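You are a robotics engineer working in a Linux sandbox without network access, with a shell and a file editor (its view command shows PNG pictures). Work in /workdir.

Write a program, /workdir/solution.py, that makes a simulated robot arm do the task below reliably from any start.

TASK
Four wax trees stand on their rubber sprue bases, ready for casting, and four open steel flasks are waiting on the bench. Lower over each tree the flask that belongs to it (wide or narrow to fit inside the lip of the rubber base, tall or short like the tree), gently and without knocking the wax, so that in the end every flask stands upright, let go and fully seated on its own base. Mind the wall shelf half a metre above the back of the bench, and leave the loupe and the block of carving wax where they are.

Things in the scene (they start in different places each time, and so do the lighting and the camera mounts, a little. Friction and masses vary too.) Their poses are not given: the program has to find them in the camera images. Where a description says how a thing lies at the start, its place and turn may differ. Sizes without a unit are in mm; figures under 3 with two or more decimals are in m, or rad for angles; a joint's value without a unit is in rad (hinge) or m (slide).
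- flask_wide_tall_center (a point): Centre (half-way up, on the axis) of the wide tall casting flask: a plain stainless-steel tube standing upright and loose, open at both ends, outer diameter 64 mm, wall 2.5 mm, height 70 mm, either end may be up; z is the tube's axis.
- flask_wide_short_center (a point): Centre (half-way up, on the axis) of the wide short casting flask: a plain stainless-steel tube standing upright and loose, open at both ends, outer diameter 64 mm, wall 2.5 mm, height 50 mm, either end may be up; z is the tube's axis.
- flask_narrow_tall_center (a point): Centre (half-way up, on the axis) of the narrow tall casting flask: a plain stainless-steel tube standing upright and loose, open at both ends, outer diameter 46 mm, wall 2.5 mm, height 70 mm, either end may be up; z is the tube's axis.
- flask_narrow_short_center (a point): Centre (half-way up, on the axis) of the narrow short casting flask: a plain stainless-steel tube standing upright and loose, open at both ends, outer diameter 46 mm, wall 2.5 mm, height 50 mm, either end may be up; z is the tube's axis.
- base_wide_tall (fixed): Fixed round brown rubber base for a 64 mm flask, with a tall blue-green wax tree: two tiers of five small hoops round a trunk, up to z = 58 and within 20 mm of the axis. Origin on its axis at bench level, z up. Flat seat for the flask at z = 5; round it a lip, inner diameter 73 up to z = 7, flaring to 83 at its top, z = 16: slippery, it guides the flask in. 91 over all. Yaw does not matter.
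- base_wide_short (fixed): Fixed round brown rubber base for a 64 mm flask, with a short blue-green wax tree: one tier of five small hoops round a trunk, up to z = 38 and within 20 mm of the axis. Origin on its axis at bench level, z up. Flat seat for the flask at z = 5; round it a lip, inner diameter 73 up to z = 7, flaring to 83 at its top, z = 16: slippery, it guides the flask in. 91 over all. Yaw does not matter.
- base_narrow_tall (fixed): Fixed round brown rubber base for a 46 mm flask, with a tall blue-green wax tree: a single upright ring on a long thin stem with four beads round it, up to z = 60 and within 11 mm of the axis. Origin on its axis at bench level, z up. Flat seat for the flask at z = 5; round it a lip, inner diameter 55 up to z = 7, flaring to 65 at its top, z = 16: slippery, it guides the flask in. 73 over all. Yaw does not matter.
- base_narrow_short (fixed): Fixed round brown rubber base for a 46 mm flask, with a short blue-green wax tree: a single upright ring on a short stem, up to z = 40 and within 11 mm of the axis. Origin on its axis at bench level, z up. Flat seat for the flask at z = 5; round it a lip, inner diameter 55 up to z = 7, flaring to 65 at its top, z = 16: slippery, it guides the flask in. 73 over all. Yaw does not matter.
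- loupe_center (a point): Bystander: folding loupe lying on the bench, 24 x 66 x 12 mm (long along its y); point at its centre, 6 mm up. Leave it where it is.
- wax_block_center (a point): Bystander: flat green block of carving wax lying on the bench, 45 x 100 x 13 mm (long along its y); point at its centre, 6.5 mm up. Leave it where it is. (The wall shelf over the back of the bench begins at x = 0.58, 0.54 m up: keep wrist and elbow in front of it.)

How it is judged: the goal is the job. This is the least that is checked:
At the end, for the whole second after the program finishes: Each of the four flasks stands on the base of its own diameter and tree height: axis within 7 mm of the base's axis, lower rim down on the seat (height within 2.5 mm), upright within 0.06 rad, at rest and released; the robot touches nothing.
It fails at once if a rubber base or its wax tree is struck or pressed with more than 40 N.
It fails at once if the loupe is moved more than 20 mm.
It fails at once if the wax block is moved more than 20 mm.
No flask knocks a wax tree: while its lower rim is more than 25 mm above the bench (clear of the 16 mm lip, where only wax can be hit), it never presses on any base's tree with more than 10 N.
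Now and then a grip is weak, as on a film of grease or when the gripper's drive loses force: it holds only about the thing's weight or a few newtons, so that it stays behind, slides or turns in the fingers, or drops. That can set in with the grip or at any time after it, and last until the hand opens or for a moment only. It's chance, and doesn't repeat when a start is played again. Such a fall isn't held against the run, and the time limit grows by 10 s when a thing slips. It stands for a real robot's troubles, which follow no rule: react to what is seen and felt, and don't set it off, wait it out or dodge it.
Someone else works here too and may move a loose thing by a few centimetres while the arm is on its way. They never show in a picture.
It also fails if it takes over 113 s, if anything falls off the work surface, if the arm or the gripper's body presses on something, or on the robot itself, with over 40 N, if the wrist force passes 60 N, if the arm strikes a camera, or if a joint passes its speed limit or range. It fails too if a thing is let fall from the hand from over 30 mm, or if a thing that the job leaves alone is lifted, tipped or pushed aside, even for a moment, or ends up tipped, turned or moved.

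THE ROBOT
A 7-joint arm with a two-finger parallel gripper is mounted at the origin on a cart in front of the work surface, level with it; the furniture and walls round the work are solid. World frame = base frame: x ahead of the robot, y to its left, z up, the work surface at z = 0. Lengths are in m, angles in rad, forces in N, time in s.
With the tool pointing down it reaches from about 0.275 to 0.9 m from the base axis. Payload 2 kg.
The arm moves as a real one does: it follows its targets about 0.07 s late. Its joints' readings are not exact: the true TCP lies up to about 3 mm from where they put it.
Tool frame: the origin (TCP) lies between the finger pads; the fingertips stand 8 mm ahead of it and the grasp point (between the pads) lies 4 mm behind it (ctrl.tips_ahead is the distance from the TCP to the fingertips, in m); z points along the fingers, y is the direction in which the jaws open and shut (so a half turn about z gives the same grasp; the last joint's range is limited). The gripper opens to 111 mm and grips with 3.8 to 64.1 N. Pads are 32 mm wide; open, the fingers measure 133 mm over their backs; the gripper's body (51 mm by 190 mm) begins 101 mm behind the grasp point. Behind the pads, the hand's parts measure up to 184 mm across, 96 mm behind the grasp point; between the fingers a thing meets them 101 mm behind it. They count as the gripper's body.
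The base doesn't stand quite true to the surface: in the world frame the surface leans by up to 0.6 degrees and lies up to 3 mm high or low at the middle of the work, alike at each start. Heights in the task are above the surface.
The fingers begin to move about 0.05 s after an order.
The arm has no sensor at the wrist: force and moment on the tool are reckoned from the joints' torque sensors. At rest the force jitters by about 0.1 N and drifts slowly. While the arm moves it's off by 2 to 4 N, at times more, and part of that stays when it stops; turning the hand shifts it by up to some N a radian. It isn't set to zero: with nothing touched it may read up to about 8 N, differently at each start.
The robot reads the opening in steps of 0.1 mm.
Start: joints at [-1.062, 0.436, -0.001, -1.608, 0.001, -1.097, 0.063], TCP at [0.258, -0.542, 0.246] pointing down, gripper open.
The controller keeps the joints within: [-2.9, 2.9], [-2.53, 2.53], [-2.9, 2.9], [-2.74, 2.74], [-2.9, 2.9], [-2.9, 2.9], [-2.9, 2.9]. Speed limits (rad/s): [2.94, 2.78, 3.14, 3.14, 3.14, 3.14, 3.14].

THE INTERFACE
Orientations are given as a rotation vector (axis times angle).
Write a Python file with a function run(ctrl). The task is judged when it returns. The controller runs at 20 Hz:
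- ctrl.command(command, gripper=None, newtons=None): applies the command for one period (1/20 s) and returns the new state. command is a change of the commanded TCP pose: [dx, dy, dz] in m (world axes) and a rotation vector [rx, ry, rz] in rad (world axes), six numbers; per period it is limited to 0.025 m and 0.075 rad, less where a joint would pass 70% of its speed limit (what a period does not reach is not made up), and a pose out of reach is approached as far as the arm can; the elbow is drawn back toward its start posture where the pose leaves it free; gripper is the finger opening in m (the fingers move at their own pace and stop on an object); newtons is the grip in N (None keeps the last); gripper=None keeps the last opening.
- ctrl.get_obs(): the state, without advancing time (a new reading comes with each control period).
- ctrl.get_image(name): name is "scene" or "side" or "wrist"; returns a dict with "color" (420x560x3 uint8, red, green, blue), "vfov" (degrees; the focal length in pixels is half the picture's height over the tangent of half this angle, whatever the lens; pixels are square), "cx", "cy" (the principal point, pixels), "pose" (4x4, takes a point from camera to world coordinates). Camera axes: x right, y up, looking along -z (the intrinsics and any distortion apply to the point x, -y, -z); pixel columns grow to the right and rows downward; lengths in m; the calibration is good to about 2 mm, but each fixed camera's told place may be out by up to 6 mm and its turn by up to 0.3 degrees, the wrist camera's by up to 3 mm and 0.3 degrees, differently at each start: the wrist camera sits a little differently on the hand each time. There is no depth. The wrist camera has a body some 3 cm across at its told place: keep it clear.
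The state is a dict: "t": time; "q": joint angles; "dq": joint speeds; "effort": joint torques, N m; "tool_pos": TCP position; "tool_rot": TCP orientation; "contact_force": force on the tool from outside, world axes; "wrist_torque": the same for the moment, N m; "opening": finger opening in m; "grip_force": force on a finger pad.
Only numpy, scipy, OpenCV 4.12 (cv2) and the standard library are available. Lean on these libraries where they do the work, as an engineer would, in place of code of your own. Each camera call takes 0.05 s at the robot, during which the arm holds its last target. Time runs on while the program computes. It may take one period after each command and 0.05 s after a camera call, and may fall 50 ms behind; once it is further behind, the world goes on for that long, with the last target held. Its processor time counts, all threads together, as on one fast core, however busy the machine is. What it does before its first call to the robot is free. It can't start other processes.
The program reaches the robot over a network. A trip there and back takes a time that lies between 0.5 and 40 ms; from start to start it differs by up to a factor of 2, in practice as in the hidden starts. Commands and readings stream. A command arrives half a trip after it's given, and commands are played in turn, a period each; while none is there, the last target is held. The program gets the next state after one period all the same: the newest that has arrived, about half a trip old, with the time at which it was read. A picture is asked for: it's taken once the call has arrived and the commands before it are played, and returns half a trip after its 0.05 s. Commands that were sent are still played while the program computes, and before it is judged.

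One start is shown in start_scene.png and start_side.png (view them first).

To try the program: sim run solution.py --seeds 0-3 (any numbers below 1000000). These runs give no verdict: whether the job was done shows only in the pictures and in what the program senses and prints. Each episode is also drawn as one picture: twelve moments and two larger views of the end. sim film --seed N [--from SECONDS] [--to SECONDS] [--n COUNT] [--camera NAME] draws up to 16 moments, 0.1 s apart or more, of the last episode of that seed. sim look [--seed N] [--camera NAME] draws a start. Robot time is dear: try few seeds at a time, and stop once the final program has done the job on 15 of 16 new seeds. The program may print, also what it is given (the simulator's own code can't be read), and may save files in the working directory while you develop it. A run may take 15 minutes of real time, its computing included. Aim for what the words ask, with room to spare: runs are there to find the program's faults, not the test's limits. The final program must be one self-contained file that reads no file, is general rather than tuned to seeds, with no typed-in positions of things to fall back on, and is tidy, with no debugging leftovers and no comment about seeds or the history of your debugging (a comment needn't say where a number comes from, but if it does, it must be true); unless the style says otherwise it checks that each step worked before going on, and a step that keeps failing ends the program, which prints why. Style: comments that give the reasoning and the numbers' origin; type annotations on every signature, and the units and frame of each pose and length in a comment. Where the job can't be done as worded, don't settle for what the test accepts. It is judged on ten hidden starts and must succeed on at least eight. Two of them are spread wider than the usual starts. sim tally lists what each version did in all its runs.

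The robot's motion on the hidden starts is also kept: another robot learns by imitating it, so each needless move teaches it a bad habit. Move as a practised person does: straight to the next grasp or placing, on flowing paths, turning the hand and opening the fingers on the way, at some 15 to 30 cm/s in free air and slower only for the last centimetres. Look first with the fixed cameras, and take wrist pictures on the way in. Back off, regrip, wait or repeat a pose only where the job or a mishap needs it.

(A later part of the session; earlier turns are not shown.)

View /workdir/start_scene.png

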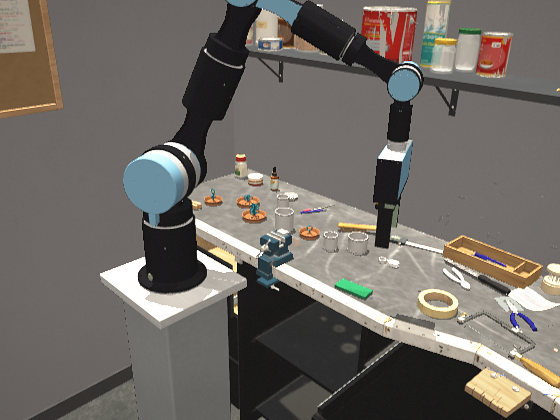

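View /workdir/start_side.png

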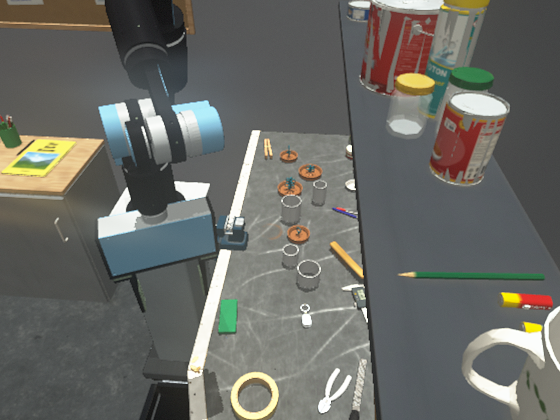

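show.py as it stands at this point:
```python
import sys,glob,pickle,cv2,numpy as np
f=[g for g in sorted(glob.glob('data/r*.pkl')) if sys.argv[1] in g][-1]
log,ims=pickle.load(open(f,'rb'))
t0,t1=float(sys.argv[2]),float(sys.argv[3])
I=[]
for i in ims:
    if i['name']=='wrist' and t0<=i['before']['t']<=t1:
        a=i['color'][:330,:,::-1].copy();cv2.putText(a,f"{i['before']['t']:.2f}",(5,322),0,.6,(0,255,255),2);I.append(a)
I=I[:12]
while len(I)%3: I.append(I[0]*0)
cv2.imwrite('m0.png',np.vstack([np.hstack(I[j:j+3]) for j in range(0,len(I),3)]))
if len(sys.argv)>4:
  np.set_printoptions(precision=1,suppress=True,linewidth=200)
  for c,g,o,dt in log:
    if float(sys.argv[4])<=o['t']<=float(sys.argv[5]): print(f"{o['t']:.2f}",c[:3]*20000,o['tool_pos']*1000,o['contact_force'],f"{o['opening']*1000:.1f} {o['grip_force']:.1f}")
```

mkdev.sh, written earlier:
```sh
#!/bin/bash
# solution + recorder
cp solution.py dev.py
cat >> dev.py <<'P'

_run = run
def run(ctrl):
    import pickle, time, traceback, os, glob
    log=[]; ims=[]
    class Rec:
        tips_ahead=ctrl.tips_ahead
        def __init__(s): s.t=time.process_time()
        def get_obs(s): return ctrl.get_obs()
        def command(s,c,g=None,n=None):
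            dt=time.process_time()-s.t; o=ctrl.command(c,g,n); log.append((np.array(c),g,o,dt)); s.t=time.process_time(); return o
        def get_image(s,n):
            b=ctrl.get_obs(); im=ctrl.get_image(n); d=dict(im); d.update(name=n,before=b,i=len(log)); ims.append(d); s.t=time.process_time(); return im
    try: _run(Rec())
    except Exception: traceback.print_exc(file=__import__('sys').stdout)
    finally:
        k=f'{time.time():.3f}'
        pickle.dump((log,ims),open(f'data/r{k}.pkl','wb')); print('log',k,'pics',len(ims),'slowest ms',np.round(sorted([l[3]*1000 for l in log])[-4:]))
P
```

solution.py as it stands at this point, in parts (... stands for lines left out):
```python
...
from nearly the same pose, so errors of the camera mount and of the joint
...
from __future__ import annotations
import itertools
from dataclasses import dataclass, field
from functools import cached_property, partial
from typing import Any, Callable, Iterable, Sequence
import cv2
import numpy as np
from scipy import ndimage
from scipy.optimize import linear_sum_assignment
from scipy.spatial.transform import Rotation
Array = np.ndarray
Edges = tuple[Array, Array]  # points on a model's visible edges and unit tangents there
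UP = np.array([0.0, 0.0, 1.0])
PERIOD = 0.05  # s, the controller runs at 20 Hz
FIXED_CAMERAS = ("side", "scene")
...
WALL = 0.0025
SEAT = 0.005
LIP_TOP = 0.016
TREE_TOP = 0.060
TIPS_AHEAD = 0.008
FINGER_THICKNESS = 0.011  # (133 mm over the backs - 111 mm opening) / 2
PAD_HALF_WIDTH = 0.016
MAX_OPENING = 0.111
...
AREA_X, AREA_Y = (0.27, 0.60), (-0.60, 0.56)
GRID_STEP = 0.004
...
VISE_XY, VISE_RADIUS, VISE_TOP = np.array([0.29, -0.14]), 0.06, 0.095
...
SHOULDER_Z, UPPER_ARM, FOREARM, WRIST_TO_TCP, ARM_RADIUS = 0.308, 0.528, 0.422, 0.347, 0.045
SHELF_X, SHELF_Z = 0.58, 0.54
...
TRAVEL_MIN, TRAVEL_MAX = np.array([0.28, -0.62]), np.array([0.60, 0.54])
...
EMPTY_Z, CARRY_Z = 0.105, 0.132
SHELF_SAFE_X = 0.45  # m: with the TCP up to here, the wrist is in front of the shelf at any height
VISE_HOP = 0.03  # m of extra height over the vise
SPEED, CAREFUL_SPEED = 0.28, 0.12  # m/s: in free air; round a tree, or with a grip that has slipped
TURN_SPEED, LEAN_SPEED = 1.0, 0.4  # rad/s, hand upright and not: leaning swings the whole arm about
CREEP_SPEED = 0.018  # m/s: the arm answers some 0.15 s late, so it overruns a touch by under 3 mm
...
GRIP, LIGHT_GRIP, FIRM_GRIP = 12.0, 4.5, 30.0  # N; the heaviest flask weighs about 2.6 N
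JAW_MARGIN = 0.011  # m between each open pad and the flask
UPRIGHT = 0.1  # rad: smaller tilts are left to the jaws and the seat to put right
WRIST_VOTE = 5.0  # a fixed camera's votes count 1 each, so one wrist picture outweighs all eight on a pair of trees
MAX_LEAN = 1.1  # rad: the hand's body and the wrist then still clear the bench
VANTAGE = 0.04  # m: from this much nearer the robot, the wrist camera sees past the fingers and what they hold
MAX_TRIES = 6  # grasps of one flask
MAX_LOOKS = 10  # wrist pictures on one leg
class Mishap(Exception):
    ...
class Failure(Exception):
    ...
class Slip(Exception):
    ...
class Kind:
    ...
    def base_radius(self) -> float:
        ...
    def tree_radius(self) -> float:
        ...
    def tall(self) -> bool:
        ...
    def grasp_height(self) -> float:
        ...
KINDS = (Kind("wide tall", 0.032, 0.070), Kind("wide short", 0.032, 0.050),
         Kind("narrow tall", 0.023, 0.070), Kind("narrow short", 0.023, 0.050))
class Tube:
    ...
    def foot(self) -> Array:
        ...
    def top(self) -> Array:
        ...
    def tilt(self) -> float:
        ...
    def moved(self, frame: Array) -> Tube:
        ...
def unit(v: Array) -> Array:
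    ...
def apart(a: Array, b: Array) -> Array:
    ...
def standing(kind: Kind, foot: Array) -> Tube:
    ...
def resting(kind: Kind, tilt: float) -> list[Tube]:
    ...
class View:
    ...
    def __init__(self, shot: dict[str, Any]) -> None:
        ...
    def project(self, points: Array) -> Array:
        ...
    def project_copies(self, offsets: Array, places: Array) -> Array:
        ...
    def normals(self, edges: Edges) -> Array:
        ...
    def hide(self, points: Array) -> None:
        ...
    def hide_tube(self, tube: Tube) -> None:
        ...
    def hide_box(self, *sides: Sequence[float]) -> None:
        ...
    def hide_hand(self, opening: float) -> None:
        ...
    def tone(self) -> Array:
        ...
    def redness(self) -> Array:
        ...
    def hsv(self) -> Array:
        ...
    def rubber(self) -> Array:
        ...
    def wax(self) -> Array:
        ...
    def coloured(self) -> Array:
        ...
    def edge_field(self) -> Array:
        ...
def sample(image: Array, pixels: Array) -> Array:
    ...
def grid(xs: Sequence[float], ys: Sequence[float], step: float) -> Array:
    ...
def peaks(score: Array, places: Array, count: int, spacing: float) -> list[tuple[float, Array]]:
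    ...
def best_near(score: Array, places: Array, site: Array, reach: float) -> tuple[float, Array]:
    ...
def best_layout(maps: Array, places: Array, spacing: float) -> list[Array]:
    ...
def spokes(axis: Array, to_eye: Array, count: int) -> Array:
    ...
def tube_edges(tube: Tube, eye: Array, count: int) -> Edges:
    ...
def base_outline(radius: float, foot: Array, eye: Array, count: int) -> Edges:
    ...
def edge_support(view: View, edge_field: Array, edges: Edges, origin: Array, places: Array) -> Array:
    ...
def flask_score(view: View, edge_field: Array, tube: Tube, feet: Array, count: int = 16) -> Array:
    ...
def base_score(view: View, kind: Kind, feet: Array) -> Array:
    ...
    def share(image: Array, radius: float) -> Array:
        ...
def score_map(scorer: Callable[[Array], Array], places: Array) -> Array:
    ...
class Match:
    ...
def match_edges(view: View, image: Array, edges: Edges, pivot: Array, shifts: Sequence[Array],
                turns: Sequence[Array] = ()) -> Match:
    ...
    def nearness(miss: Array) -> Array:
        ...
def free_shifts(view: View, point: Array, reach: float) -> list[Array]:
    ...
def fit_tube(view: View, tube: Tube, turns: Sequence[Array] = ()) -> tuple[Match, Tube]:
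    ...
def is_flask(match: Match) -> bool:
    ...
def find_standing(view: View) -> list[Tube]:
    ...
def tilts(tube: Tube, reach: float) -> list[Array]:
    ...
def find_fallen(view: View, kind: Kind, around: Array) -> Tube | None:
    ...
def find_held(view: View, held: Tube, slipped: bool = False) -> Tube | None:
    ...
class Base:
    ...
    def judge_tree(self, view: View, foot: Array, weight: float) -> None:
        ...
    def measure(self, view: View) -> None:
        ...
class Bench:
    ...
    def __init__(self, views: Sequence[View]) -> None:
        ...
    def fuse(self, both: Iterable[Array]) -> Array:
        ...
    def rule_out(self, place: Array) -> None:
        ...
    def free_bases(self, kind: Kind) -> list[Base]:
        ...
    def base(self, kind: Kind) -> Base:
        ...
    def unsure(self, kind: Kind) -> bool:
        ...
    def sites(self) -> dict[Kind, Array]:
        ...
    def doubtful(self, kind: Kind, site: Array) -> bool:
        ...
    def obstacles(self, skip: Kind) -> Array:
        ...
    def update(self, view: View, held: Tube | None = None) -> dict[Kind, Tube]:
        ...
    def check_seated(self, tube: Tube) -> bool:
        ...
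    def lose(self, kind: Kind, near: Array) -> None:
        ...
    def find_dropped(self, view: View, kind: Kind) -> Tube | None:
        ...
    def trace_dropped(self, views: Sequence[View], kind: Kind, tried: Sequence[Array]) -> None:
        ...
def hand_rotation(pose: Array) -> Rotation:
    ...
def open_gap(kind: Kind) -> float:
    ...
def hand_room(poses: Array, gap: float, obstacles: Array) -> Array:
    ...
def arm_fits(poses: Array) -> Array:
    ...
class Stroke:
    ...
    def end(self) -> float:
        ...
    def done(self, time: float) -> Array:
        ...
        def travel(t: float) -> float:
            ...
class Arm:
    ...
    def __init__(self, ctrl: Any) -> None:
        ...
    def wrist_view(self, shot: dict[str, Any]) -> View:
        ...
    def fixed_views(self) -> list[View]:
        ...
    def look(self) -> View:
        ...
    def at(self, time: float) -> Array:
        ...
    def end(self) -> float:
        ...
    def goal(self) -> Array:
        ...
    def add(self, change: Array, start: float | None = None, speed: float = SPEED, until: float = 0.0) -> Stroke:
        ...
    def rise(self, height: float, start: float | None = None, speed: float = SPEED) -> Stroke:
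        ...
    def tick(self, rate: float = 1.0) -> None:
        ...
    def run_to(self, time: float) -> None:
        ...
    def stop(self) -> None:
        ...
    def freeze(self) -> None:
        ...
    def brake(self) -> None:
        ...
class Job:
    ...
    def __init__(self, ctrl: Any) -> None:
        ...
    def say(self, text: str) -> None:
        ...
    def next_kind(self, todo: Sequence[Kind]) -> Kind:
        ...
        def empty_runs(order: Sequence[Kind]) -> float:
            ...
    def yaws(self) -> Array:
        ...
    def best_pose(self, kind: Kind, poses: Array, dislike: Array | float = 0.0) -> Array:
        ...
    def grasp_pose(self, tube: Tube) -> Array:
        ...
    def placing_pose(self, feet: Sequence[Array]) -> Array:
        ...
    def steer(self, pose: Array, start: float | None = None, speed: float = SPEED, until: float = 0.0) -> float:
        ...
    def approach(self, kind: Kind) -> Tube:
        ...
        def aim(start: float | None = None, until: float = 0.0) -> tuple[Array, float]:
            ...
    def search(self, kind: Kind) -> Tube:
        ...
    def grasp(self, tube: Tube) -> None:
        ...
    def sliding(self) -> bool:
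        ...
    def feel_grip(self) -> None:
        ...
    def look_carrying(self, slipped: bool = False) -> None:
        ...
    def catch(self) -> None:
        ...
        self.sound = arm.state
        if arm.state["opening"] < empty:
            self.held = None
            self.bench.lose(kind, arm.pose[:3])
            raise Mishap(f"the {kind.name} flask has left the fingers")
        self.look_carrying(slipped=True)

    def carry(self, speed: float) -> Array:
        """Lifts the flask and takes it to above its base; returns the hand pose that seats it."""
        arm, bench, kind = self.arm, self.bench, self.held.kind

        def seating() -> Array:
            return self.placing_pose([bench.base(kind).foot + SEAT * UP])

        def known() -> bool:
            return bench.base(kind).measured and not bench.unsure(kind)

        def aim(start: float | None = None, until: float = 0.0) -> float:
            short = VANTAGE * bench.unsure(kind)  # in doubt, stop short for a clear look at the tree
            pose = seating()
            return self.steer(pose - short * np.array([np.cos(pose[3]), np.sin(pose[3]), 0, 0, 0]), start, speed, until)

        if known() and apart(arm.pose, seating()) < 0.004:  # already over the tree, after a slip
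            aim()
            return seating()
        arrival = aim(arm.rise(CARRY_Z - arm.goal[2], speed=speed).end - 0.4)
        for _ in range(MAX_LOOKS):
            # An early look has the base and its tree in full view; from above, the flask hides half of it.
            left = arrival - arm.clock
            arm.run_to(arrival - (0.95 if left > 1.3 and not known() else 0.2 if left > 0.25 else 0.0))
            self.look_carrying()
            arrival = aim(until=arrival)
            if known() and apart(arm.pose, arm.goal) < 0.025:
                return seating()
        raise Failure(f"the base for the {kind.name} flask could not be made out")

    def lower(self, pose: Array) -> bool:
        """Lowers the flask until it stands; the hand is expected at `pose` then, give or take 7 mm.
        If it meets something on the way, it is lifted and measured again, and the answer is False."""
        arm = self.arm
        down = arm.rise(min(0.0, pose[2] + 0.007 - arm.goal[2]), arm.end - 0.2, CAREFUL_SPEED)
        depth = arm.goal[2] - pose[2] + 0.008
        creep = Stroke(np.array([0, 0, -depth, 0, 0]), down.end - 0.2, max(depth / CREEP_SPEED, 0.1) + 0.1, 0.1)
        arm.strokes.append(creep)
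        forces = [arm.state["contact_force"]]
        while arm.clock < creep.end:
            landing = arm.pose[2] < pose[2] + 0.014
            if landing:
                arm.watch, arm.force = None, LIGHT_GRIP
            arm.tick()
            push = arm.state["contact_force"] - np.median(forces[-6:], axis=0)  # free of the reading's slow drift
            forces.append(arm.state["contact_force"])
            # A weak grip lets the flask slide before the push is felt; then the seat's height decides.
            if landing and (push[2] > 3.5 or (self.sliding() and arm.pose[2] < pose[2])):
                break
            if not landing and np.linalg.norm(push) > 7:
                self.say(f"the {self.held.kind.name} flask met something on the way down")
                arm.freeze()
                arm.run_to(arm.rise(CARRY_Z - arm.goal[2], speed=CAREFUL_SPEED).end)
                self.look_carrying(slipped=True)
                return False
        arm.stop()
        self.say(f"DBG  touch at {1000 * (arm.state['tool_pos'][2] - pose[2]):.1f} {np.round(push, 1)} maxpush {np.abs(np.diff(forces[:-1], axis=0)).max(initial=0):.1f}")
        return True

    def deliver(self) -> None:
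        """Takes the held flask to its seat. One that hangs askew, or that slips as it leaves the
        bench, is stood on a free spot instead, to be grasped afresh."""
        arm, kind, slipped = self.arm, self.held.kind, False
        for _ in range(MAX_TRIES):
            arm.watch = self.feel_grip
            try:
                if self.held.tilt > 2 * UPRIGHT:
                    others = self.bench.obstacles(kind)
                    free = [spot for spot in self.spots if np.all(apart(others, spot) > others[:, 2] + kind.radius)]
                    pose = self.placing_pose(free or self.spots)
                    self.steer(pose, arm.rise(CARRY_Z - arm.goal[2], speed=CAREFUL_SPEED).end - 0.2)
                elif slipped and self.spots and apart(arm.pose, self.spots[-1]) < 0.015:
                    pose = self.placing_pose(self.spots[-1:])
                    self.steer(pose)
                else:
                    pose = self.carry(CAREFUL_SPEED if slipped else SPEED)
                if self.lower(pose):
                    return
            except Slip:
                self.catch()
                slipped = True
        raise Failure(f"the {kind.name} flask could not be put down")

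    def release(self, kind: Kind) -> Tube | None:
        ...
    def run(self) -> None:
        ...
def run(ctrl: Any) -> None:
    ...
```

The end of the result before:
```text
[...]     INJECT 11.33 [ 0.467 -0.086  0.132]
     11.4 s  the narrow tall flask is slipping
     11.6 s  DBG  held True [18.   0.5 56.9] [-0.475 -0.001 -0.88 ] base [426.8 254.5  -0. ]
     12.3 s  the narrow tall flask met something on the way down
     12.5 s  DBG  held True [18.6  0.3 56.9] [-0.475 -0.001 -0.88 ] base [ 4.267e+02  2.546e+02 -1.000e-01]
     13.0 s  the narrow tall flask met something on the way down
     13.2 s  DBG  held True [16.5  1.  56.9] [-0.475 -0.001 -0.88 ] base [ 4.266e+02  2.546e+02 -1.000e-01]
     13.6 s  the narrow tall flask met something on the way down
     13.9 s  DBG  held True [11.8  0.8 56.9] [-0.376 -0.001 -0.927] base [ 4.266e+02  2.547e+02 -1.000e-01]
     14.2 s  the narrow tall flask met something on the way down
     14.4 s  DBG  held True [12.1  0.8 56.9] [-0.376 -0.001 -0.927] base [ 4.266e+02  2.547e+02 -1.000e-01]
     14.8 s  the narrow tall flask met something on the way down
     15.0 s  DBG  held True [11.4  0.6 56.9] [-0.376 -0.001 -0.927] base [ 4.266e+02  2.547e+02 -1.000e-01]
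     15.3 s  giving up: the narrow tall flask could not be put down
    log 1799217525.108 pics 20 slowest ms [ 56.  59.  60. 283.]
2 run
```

```bash
cd /workdir && python3 show.py 525.108 10 16 11.2 13.1
```

View /workdir/m0.png

```text
11.23 [-32.8 278.1   0. ] [ 470.2 -114.2  132.3] [-1.9  0.5 -3.6] 46.4 12.0
11.28 [-32.8 278.1   0. ] [468.6 -99.8 132.3] [-1.7  0.7 -3.3] 46.4 12.0
11.33 [-32.8 278.1   0. ] [467.1 -85.5 132.5] [-1.7  1.  -3.7] 46.4 12.0
11.38 [-32.8 278.1   0. ] [465.5 -71.6 132.6] [-2.2 -0.2 -3.9] 46.4 12.0
11.43 [-32.8 278.1   0. ] [463.9 -57.9 132.7] [-2.2  0.5 -2.3] 48.9 0.0
11.48 [-26.2 222.5   0. ] [462.1 -44.5 132.9] [-1.8 -0.3 -3.2] 49.9 0.0
11.53 [-18.  152.9   0. ] [460.4 -32.1 132.9] [-3.3  1.8 -5.2] 44.7 30.2
11.58 [-9.8 83.4  0. ] [459.4 -22.2 133. ] [-2.3  2.1 -4.3] 44.5 29.3
11.63 [-3.3 27.8  0. ] [458.9 -15.8 133. ] [-2.2  2.2 -4.2] 44.5 29.3
11.73 [ 0.1 -0.6  0. ] [459.2 -13.7 133. ] [-2.3  0.8 -4.6] 44.5 29.4
11.78 [ 0.6 -4.4  0. ] [459.1 -15.  133. ] [-2.7  0.8 -4.5] 44.5 29.4
11.83 [  1.5 -11.4   0. ] [459.  -16.6 132.8] [-2.7  1.2 -4.5] 44.5 29.4
11.88 [  2.7 -21.2   0. ] [459.1 -18.2 132.7] [-2.8  0.6 -4.6] 44.5 29.4
11.93 [  4.2 -32.7   0. ] [459.1 -19.6 132.6] [-2.7  0.3 -4.6] 44.5 29.4
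11.98 [  5.8 -44.7   0. ] [459.2 -21.  132.6] [-2.3  0.9 -4.8] 44.5 29.4
12.03 [  7.3 -56.2   0. ] [459.5 -22.8 132.6] [-2.6  0.7 -4.8] 44.5 29.4
12.08 [  8.5 -65.9   0. ] [460.  -25.2 132.6] [-2.6  0.9 -4.7] 44.5 29.4
12.13 [  9.4 -73.    0. ] [460.6 -28.2 132.6] [-2.6  1.6 -4. ] 44.5 29.4
12.18 [  9.9 -76.7   0. ] [461.1 -31.7 132.5] [-2.   3.3 -1.7] 44.5 29.2
12.23 [ 10.  -77.4   0. ] [461.6 -35.4 132.4] [-1.8  3.  -2. ] 44.5 29.1
12.28 [ 10.  -77.4   0. ] [462.  -39.1 132.3] [-3.1  7.2  2.2] 44.5 28.5
12.33 [-8.4 88.9  6.1] [462.5 -42.2 132.2] [-3.   8.3  5.7] 44.4 28.1
12.38 [ 0.   0.  -0.6] [463.  -42.8 131.8] [-2.7  7.7  5.4] 44.4 28.4
12.43 [ 0.   0.  -2.5] [462.8 -42.1 131.6] [-2.1  2.7 -0.2] 44.5 29.1
12.48 [ 0.   0.  -2.5] [462.5 -41.6 131.5] [-2.2  1.4 -1.7] 44.5 29.3
12.53 [ 0.   0.  -0.6] [462.4 -41.3 131.4] [-1.9  0.1 -2.8] 44.5 29.4
12.63 [ 0.1 -0.6  0. ] [462.2 -40.8 131.7] [-1.4 -0.2 -3.7] 44.5 29.4
12.68 [ 0.6 -4.5  0. ] [462.2 -40.5 131.9] [-1.5 -0.1 -3.6] 44.5 29.4
12.73 [  1.5 -11.7   0. ] [462.3 -40.5 132. ] [-1.3 -0.2 -3.6] 44.5 29.4
12.78 [  2.7 -21.7   0. ] [462.2 -40.6 132.1] [-1.4  0.4 -4.1] 44.4 29.3
12.83 [  4.2 -33.4   0. ] [462.  -40.9 132.5] [-2.   0.2 -4.3] 44.4 29.3
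12.88 [  5.8 -45.8   0. ] [462.2 -41.6 133. ] [-1.7  1.2 -3.3] 44.4 29.3
12.93 [  7.3 -57.5   0. ] [462.6 -43.1 133.3] [-2.   1.4 -2. ] 44.4 29.2
12.98 [  8.5 -67.5   0. ] [463.1 -44.8 133.5] [-3.3  8.9  5.9] 44.4 28.2
13.03 [ -9.2 128.2  29.3] [463.9 -46.7 133.5] [-2.   9.2  8.1] 44.4 28.1
13.08 [ 0.   0.  -2.7] [464.5 -47.  133.4] [-1.7  6.4  3.7] 44.4 28.6
```

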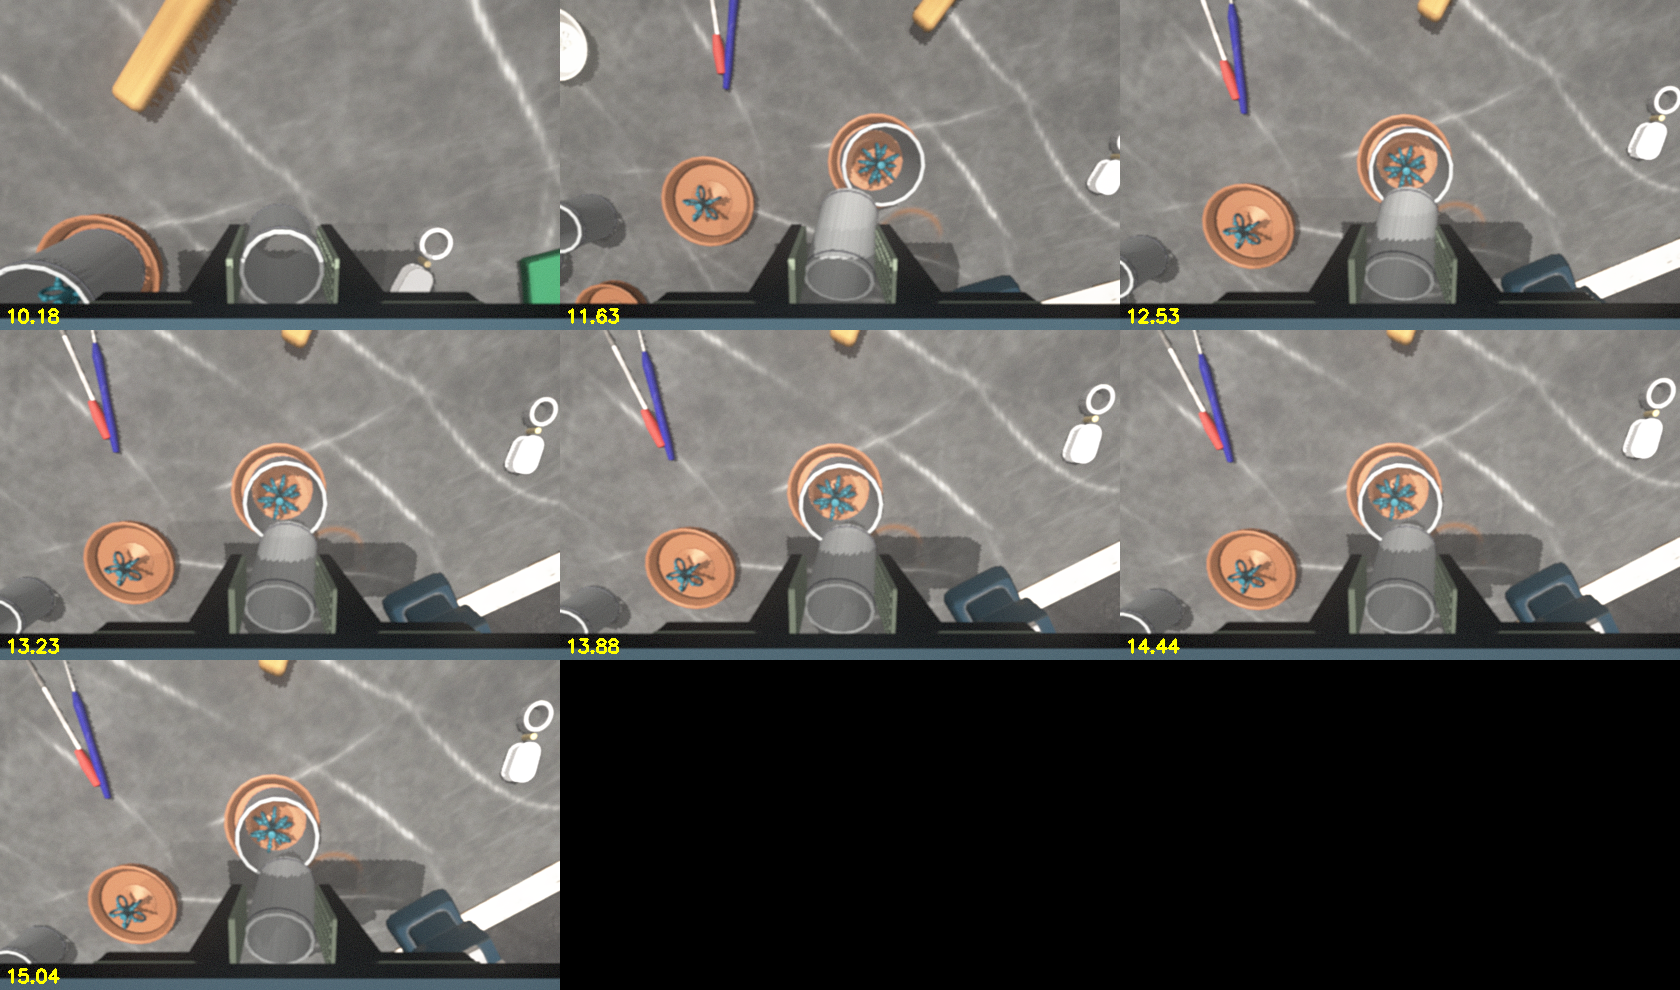

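```bash
cd /workdir && python3 - <<'P'
s=open('solution.py').read()
def rep(a,b):
    global s
    assert s.count(a)==1,(s.count(a),a)
    s=s.replace(a,b)
rep('''    def carry(self, speed: float)''','''    def lift(self, pose: Array, speed: float) -> Stroke:
        """Rises to carrying height. A flask that has slid down the pads is carried that much higher,
        as far as the shelf allows on the way to hand pose `pose`."""
        held, way = self.held, np.linspace(self.arm.goal, pose, 5)
        hang = held.foot[2] + held.kind.radius * np.sin(held.tilt)  # m, its lowest point below the TCP
        way[:, 2] = CARRY_Z + max(0.0, hang - 0.045)
        while way[0, 2] > CARRY_Z + 0.002 and not arm_fits(way).all():
            way[:, 2] -= 0.002
        return self.arm.rise(way[0, 2] - self.arm.goal[2], speed=speed)

    def carry(self, speed: float)''')
rep("aim(arm.rise(CARRY_Z - arm.goal[2], speed=speed).end - 0.4)","aim(self.lift(seating(), speed).end - min(0.4, 1.5 * speed))")
rep("arm.run_to(arm.rise(CARRY_Z - arm.goal[2], speed=CAREFUL_SPEED).end)","arm.run_to(self.lift(pose, CAREFUL_SPEED).end)")
rep("self.steer(pose, arm.rise(CARRY_Z - arm.goal[2], speed=CAREFUL_SPEED).end - 0.2)","self.steer(pose, self.lift(pose, CAREFUL_SPEED).end - 0.2)")
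rep("(self.sliding() and arm.pose[2] < pose[2])","(self.sliding() and arm.pose[2] < pose[2] - 0.003)")
open('solution.py','w').write(s)
P
./mkdev.sh 1; sim run dev.py --seeds 9,20,30,31 | grep -v drawn
```

```text
seed 9: ran (28.62 s, 0.28 s of it while the program computed)
  peaks (forces smoothed over 0.04 s; joint_speed as a share of its limit): {'wrist_N': 8.67, 'joint_speed': 0.24}; upsets: ['flask_wide_tall was moved 22 mm at 1.3 s']
  printed:
      2.9 s  DBG holding wide tall [-1.   0.8 41.6] [ 0.001  0.    -1.   ] 0.0636 pose [ 0.517 -0.379  0.041 -0.3    0.   ]
    INJECT 3.79 [ 0.515 -0.349  0.134]
      3.9 s  the wide tall flask is slipping
      4.1 s  the wide tall flask has left the fingers
      4.9 s  DBG search at [ 0.511 -0.279  0.132 -0.3    0.   ]: (array([ 0.501, -0.308,  0.035]), array([-0.01, -0.01,  1.  ]))
      6.3 s  DBG holding wide tall [-0.1 -0.  41.4] [-0.006  0.014 -1.   ] 0.0627 pose [ 0.501 -0.308  0.041 -0.3    0.   ]
      8.0 s  DBG  held True [-0.   0.1 41.4] [-0.006  0.014 -1.   ] base [495.5 -64.1  -0.6]
      9.2 s  DBG  touch at 4.1 [-0.5 -0.5  3.9] maxpush 3.5
      9.3 s  DBG  released 0.78 [-0.6 -1.1  7.1] 0.006
      9.3 s  the wide tall flask is seated
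     11.7 s  DBG holding narrow tall [-0.5  0.9 41.5] [ 0.001 -0.001 -1.   ] 0.0464 pose [ 0.481 -0.199  0.041 -0.3    0.   ]
     13.3 s  DBG  held True [-0.5  0.7 41.5] [ 0.001 -0.001 -1.   ] base [422.  254.5  -0.8]
     14.2 s  DBG  held True [-0.3  0.6 41.5] [ 0.001 -0.001 -1.   ] base [423.8 251.9  -0.8]
     15.6 s  DBG  touch at 0.8 [-0.3  0.2 11. ] maxpush 1.1
     15.7 s  DBG  released 0.77 [ 0.8 -0.4  7. ] 0.005
     15.7 s  the narrow tall flask is seated
     17.8 s  DBG holding wide short [-0.9  0.8 34.8] [ 0.001 -0.001 -1.   ] 0.0630 pose [ 0.512  0.308  0.035 -0.5    0.   ]
     19.3 s  DBG  held True [-0.9  0.7 34.8] [ 0.001 -0.001 -1.   ] base [5.067e+02 1.029e+02 5.000e-01]
     20.8 s  DBG  touch at -0.4 [-0.2  0.7 11.8] maxpush 1.3
     20.9 s  DBG  released 0.81 [ 0.7 -0.3  6. ] 0.006
     20.9 s  the wide short flask is seated
     23.4 s  DBG holding narrow short [-0.3  0.8 34.5] [ 0.001 -0.    -1.   ] 0.0456 pose [ 0.527  0.226  0.035 -0.3    0.   ]
     24.9 s  DBG  held True [-0.3  0.8 34.5] [ 0.001 -0.    -1.   ] base [484.  433.7   0. ]
     26.4 s  DBG  touch at 0.1 [-0.5  0.6 10.1] maxpush 2.6
     26.6 s  DBG  released 0.82 [ 0.6 -0.1  6.5] 0.004
     26.6 s  the narrow short flask is seated
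    log 1799217732.004 pics 24 slowest ms [ 47.  52.  52. 329.]
seed 20: ran (75.58 s, 33.65 s of it while the program computed)
  peaks (forces smoothed over 0.04 s; joint_speed as a share of its limit): {'wrist_N': 6.59, 'joint_speed': 0.28}; upsets: ['flask_wide_tall was moved 26 mm at 35.7 s']
  printed:
      2.9 s  DBG holding wide short [ 0.2 -0.7 34.4] [ 0.001  0.    -1.   ] 0.0644 pose [ 0.509 -0.347  0.035 -0.3    0.   ]
      3.3 s  DBG  held True [ 0.4 -0.5 34.4] [ 0.001  0.    -1.   ] base [ 394. -296.    0.]
    INJECT 3.8 [ 0.472 -0.331  0.134]
      3.9 s  the wide short flask is slipping
      4.1 s  the wide short flask has left the fingers
      4.9 s  DBG search at [ 0.412 -0.305  0.132 -0.3    0.   ]: None
      6.9 s  DBG search at [ 0.372 -0.305  0.132 -0.3    0.   ]: None
     10.1 s  DBG search at [ 0.368 -0.23   0.132 -0.3    0.   ]: None
     13.6 s  DBG search at [ 0.361 -0.166  0.132 -0.3    0.   ]: (array([ 0.311, -0.144,  0.049]), array([-0.94, -0.02,  0.35]))
     16.5 s  DBG search at [ 0.28  -0.144  0.132 -0.3    0.   ]: (array([ 0.308, -0.141,  0.037]), array([-0.98, -0.01,  0.2 ]))
     18.7 s  DBG search at [ 0.28  -0.141  0.132 -0.3    0.   ]: (array([ 0.308, -0.14 ,  0.037]), array([-0.98, -0.01,  0.18]))
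     18.7 s  there is no room for the hand at the wide short flask
     21.1 s  DBG search at [ 0.28  -0.141  0.132 -0.3    0.   ]: (array([ 0.308, -0.141,  0.035]), array([-0.99, -0.01,  0.17]))
     23.3 s  DBG search at [ 0.28  -0.141  0.132 -0.3    0.   ]: (array([ 0.312, -0.141,  0.029]), array([-1.  , -0.02,  0.01]))
     25.5 s  DBG search at [ 0.28  -0.141  0.132 -0.3    0.   ]: (array([ 0.312, -0.145,  0.032]), array([-1.  , -0.03,  0.01]))
     25.5 s  there is no room for the hand at the wide short flask
     28.0 s  DBG search at [ 0.28  -0.141  0.132 -0.3    0.   ]: (array([ 0.308, -0.14 ,  0.035]), array([-0.99, -0.01,  0.17]))
     30.3 s  DBG search at [ 0.28  -0.14   0.132 -0.3    0.   ]: (array([ 0.308, -0.141,  0.035]), array([-0.98, -0.01,  0.18]))
     30.3 s  there is no room for the hand at the wide short flask
     34.3 s  DBG holding narrow tall [-0.6 -0.5 41.8] [ 0.002 -0.    -1.   ] 0.0464 pose [ 0.472 -0.223  0.041 -0.3    0.   ]
     36.3 s  DBG  held True [ 0.6 -0.7 41.8] [ 0.002 -0.    -1.   ] base [495.  497.7   0.7]
     37.3 s  DBG  held True [ 0.4 -0.5 41.8] [ 0.002 -0.    -1.   ] base [490.4 499.5   0. ]
     38.2 s  DBG  touch at 9.9 [1.2 5.  4.2] maxpush 1.5
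     38.4 s  DBG  released 0.69 [ 0.4 -2.9  8.4] 0.041
     38.4 s  the narrow tall flask is seated
     41.0 s  DBG holding wide tall [-1.1 -0.6 41.8] [ 0.001 -0.002 -1.   ] 0.0648 pose [ 0.407  0.225  0.042 -0.3    0.   ]
     42.4 s  DBG  held True [-0.9 -0.3 41.8] [ 0.001 -0.002 -1.   ] base [483.4  73.4  -0.8]
     43.7 s  DBG  touch at 2.6 [-0.4  2.7  6.4] maxpush 3.1
     43.8 s  DBG  released 0.69 [ 1.1 -4.   9.1] 0.025
     43.8 s  the wide tall flask is seated
     47.4 s  DBG holding narrow short [-1.8 -6.8 34.4] [ 0.001  0.    -1.   ] 0.0464 pose [ 0.527 -0.459  0.033 -0.3    0.   ]
     50.9 s  DBG  held True [-2.  -0.3 34.4] [ 0.001  0.    -1.   ] base [501.2 313.    0.6]
     52.5 s  DBG  touch at -2.3 [0.3 1.2 3.8] maxpush 1.0
     52.7 s  DBG  released 0.51 [-0.2 -6.4  4.2] 0.046
     52.7 s  the narrow short flask is seated
     55.9 s  DBG search at [ 0.28  -0.14   0.132 -0.3    0.   ]: (array([ 0.312, -0.141,  0.031]), array([-1.  , -0.02,  0.01]))
     58.2 s  DBG search at [ 0.28  -0.141  0.132 -0.3    0.   ]: (array([ 0.308, -0.141,  0.033]), array([-0.99, -0.02,  0.17]))
     60.5 s  DBG search at [ 0.28  -0.141  0.132 -0.3    0.   ]: (array([ 0.312, -0.141,  0.03 ]), array([-1.  , -0.03,  0.01]))
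     62.8 s  DBG search at [ 0.28  -0.141  0.132 -0.3    0.   ]: (array([ 0.307, -0.141,  0.036]), array([-0.98, -0.01,  0.22]))
     65.0 s  DBG search at [ 0.28  -0.141  0.132 -0.3    0.   ]: (array([ 0.308, -0.141,  0.036]), array([-0.98, -0.01,  0.19]))
     65.0 s  there is no room for the hand at the wide short flask
     67.5 s  DBG search at [ 0.28  -0.141  0.132 -0.3    0.   ]: (array([ 0.308, -0.141,  0.034]), array([-0.99, -0.01,  0.16]))
     69.7 s  DBG search at [ 0.28  -0.141  0.132 -0.3    0.   ]: (array([ 0.312, -0.141,  0.031]), array([-1.  , -0.02,  0.01]))
     72.0 s  DBG search at [ 0.28  -0.141  0.132 -0.3    0.   ]: (array([ 0.312, -0.141,  0.029]), array([-1.  , -0.02,  0.01]))
     72.0 s  there is no room for the hand at the wide short flask
     74.3 s  giving up: the wide short flask is not seated after 6 tries
    log 1799217783.835 pics 43 slowest ms [1861. 1885. 1887. 2004.]
seed 30: ran (26.86 s, 0.29 s of it while the program computed)
  peaks (forces smoothed over 0.04 s; joint_speed as a share of its limit): {'wrist_N': 8.99, 'joint_speed': 0.21}
  printed:
      3.1 s  DBG holding narrow short [-0.5 -0.8 34.4] [ 0.001 -0.    -1.   ] 0.0455 pose [ 0.495 -0.414  0.03  -0.3    0.   ]
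      4.4 s  DBG  held True [-0.4 -0.7 34.4] [ 0.001 -0.    -1.   ] base [ 532.8 -275.    -1.6]
      6.1 s  DBG  touch at -2.9 [-0.1  1.5 12.3] maxpush 2.3
      6.2 s  DBG  released 0.76 [ 0.9 -0.9  4.9] 0.014
      6.2 s  the narrow short flask is seated
      8.8 s  DBG holding wide short [-0.8 -0.9 34.8] [ 0.002 -0.    -1.   ] 0.0623 pose [ 0.419 -0.277  0.031 -0.3    0.   ]
     10.8 s  DBG  held True [-0.7 -0.7 34.8] [ 0.002 -0.    -1.   ] base [4.894e+02 2.826e+02 4.000e-01]
    INJECT 11.38 [0.482 0.216 0.133]
     11.5 s  the wide short flask is slipping
     11.7 s  the wide short flask has left the fingers
     12.5 s  DBG search at [ 0.489  0.272  0.132 -0.3    0.   ]: (array([0.488, 0.275, 0.03 ]), array([-0.01, -0.01,  1.  ]))
     12.6 s  the wide short flask is seated
     15.0 s  DBG holding wide tall [-0.1 -0.8 41.3] [ 0.001  0.    -1.   ] 0.0648 pose [ 0.42   0.434  0.04  -0.3    0.   ]
     17.4 s  DBG  held True [-0.  -0.6 41.3] [ 0.001  0.    -1.   ] base [431.  -10.8   1.4]
     19.0 s  DBG  touch at -3.9 [-0.8  0.7 12.6] maxpush 1.7
     19.1 s  DBG  released 0.70 [ 0.1 -0.7  2.6] 0.013
     19.1 s  the wide tall flask is seated
     21.6 s  DBG holding narrow tall [-0.6 -1.  41.9] [ 0.001 -0.001 -1.   ] 0.0448 pose [ 0.446  0.107  0.039 -0.3    0.   ]
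     23.2 s  DBG  held True [-0.6 -0.7 41.9] [ 0.001 -0.001 -1.   ] base [ 509.2 -130.2   -2. ]
     24.7 s  DBG  touch at -1.3 [ 0.1  1.5 11.4] maxpush 1.0
     24.9 s  DBG  released 0.67 [ 0.3 -0.6  5.4] 0.013
     24.9 s  the narrow tall flask is seated
    log 1799217708.368 pics 23 slowest ms [ 48.  52.  60. 344.]
seed 31: ran (30.45 s, 0.31 s of it while the program computed)
  peaks (forces smoothed over 0.04 s; joint_speed as a share of its limit): {'wrist_N': 7.81, 'joint_speed': 0.23}; upsets: ['flask_wide_tall was moved 18 mm at 9.9 s']
  printed:
      2.7 s  DBG holding wide short [-0.   1.6 34.5] [ 0.001  0.    -1.   ] 0.0631 pose [ 0.489 -0.412  0.033 -0.3    0.   ]
    INJECT 4.07 [ 0.495 -0.25   0.132]
      4.2 s  the wide short flask is slipping
      4.4 s  the wide short flask has left the fingers
      5.2 s  DBG search at [ 0.497 -0.181  0.132 -0.3    0.   ]: (array([ 0.487, -0.204,  0.026]), array([-0.01, -0.02,  1.  ]))
      6.6 s  DBG holding wide short [ 0.2  0.8 34.5] [-0.003  0.024 -1.   ] 0.0633 pose [ 0.487 -0.204  0.035 -0.3    0.   ]
      7.8 s  DBG  held True [ 0.2  0.8 34.5] [-0.003  0.024 -1.   ] base [5.079e+02 1.315e+02 2.000e-01]
      8.6 s  DBG  held True [ 0.1  1.  34.5] [-0.003  0.024 -1.   ] base [508.8 130.1   0. ]
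     10.1 s  DBG  touch at 1.1 [-0.4  0.5 10.8] maxpush 1.6
     10.2 s  DBG  released 0.77 [ 0.3 -1.   6.1] 0.005
     10.2 s  the wide short flask is seated
     12.5 s  DBG holding narrow short [-0.3  1.8 34.6] [ 0.001 -0.001 -1.   ] 0.0457 pose [ 0.372  0.216  0.034 -0.3    0.   ]
     14.2 s  DBG  held True [-0.3  1.9 34.6] [ 0.001 -0.001 -1.   ] base [453.5 -25.6  -2.2]
     15.7 s  DBG  touch at 1.4 [-0.9  0.6  9.6] maxpush 1.6
     15.8 s  DBG  released 0.76 [ 1.1 -0.3  7.7] 0.008
     15.8 s  the narrow short flask is seated
     17.8 s  DBG holding narrow tall [-0.9  1.9 41.9] [ 0.002 -0.    -1.   ] 0.0464 pose [ 0.455 -0.132  0.042 -0.3    0.   ]
     20.0 s  DBG  held True [-0.8  1.8 41.9] [ 0.002 -0.    -1.   ] base [5.259e+02 2.486e+02 5.000e-01]
     21.4 s  DBG  touch at 0.4 [-0.9  0.6  9.9] maxpush 1.5
     21.5 s  DBG  released 0.75 [ 0.7 -0.3  6.4] 0.005
     21.5 s  the narrow tall flask is seated
     23.6 s  DBG holding wide tall [ 0.2  1.7 41.4] [ 0.001 -0.    -1.   ] 0.0647 pose [ 0.54   0.393  0.042 -0.3    0.   ]
     26.9 s  DBG  held True [ 0.4  1.8 41.4] [ 0.001 -0.    -1.   ] base [ 486.2 -295.8   -1. ]
     28.3 s  DBG  touch at -0.3 [-0.3  2.2 11.8] maxpush 2.0
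     28.4 s  DBG  released 0.77 [ 0.7 -0.4  6.3] 0.007
     28.4 s  the wide tall flask is seated
    log 1799217702.844 pics 22 slowest ms [ 46.  55.  68. 350.]
4 run
```

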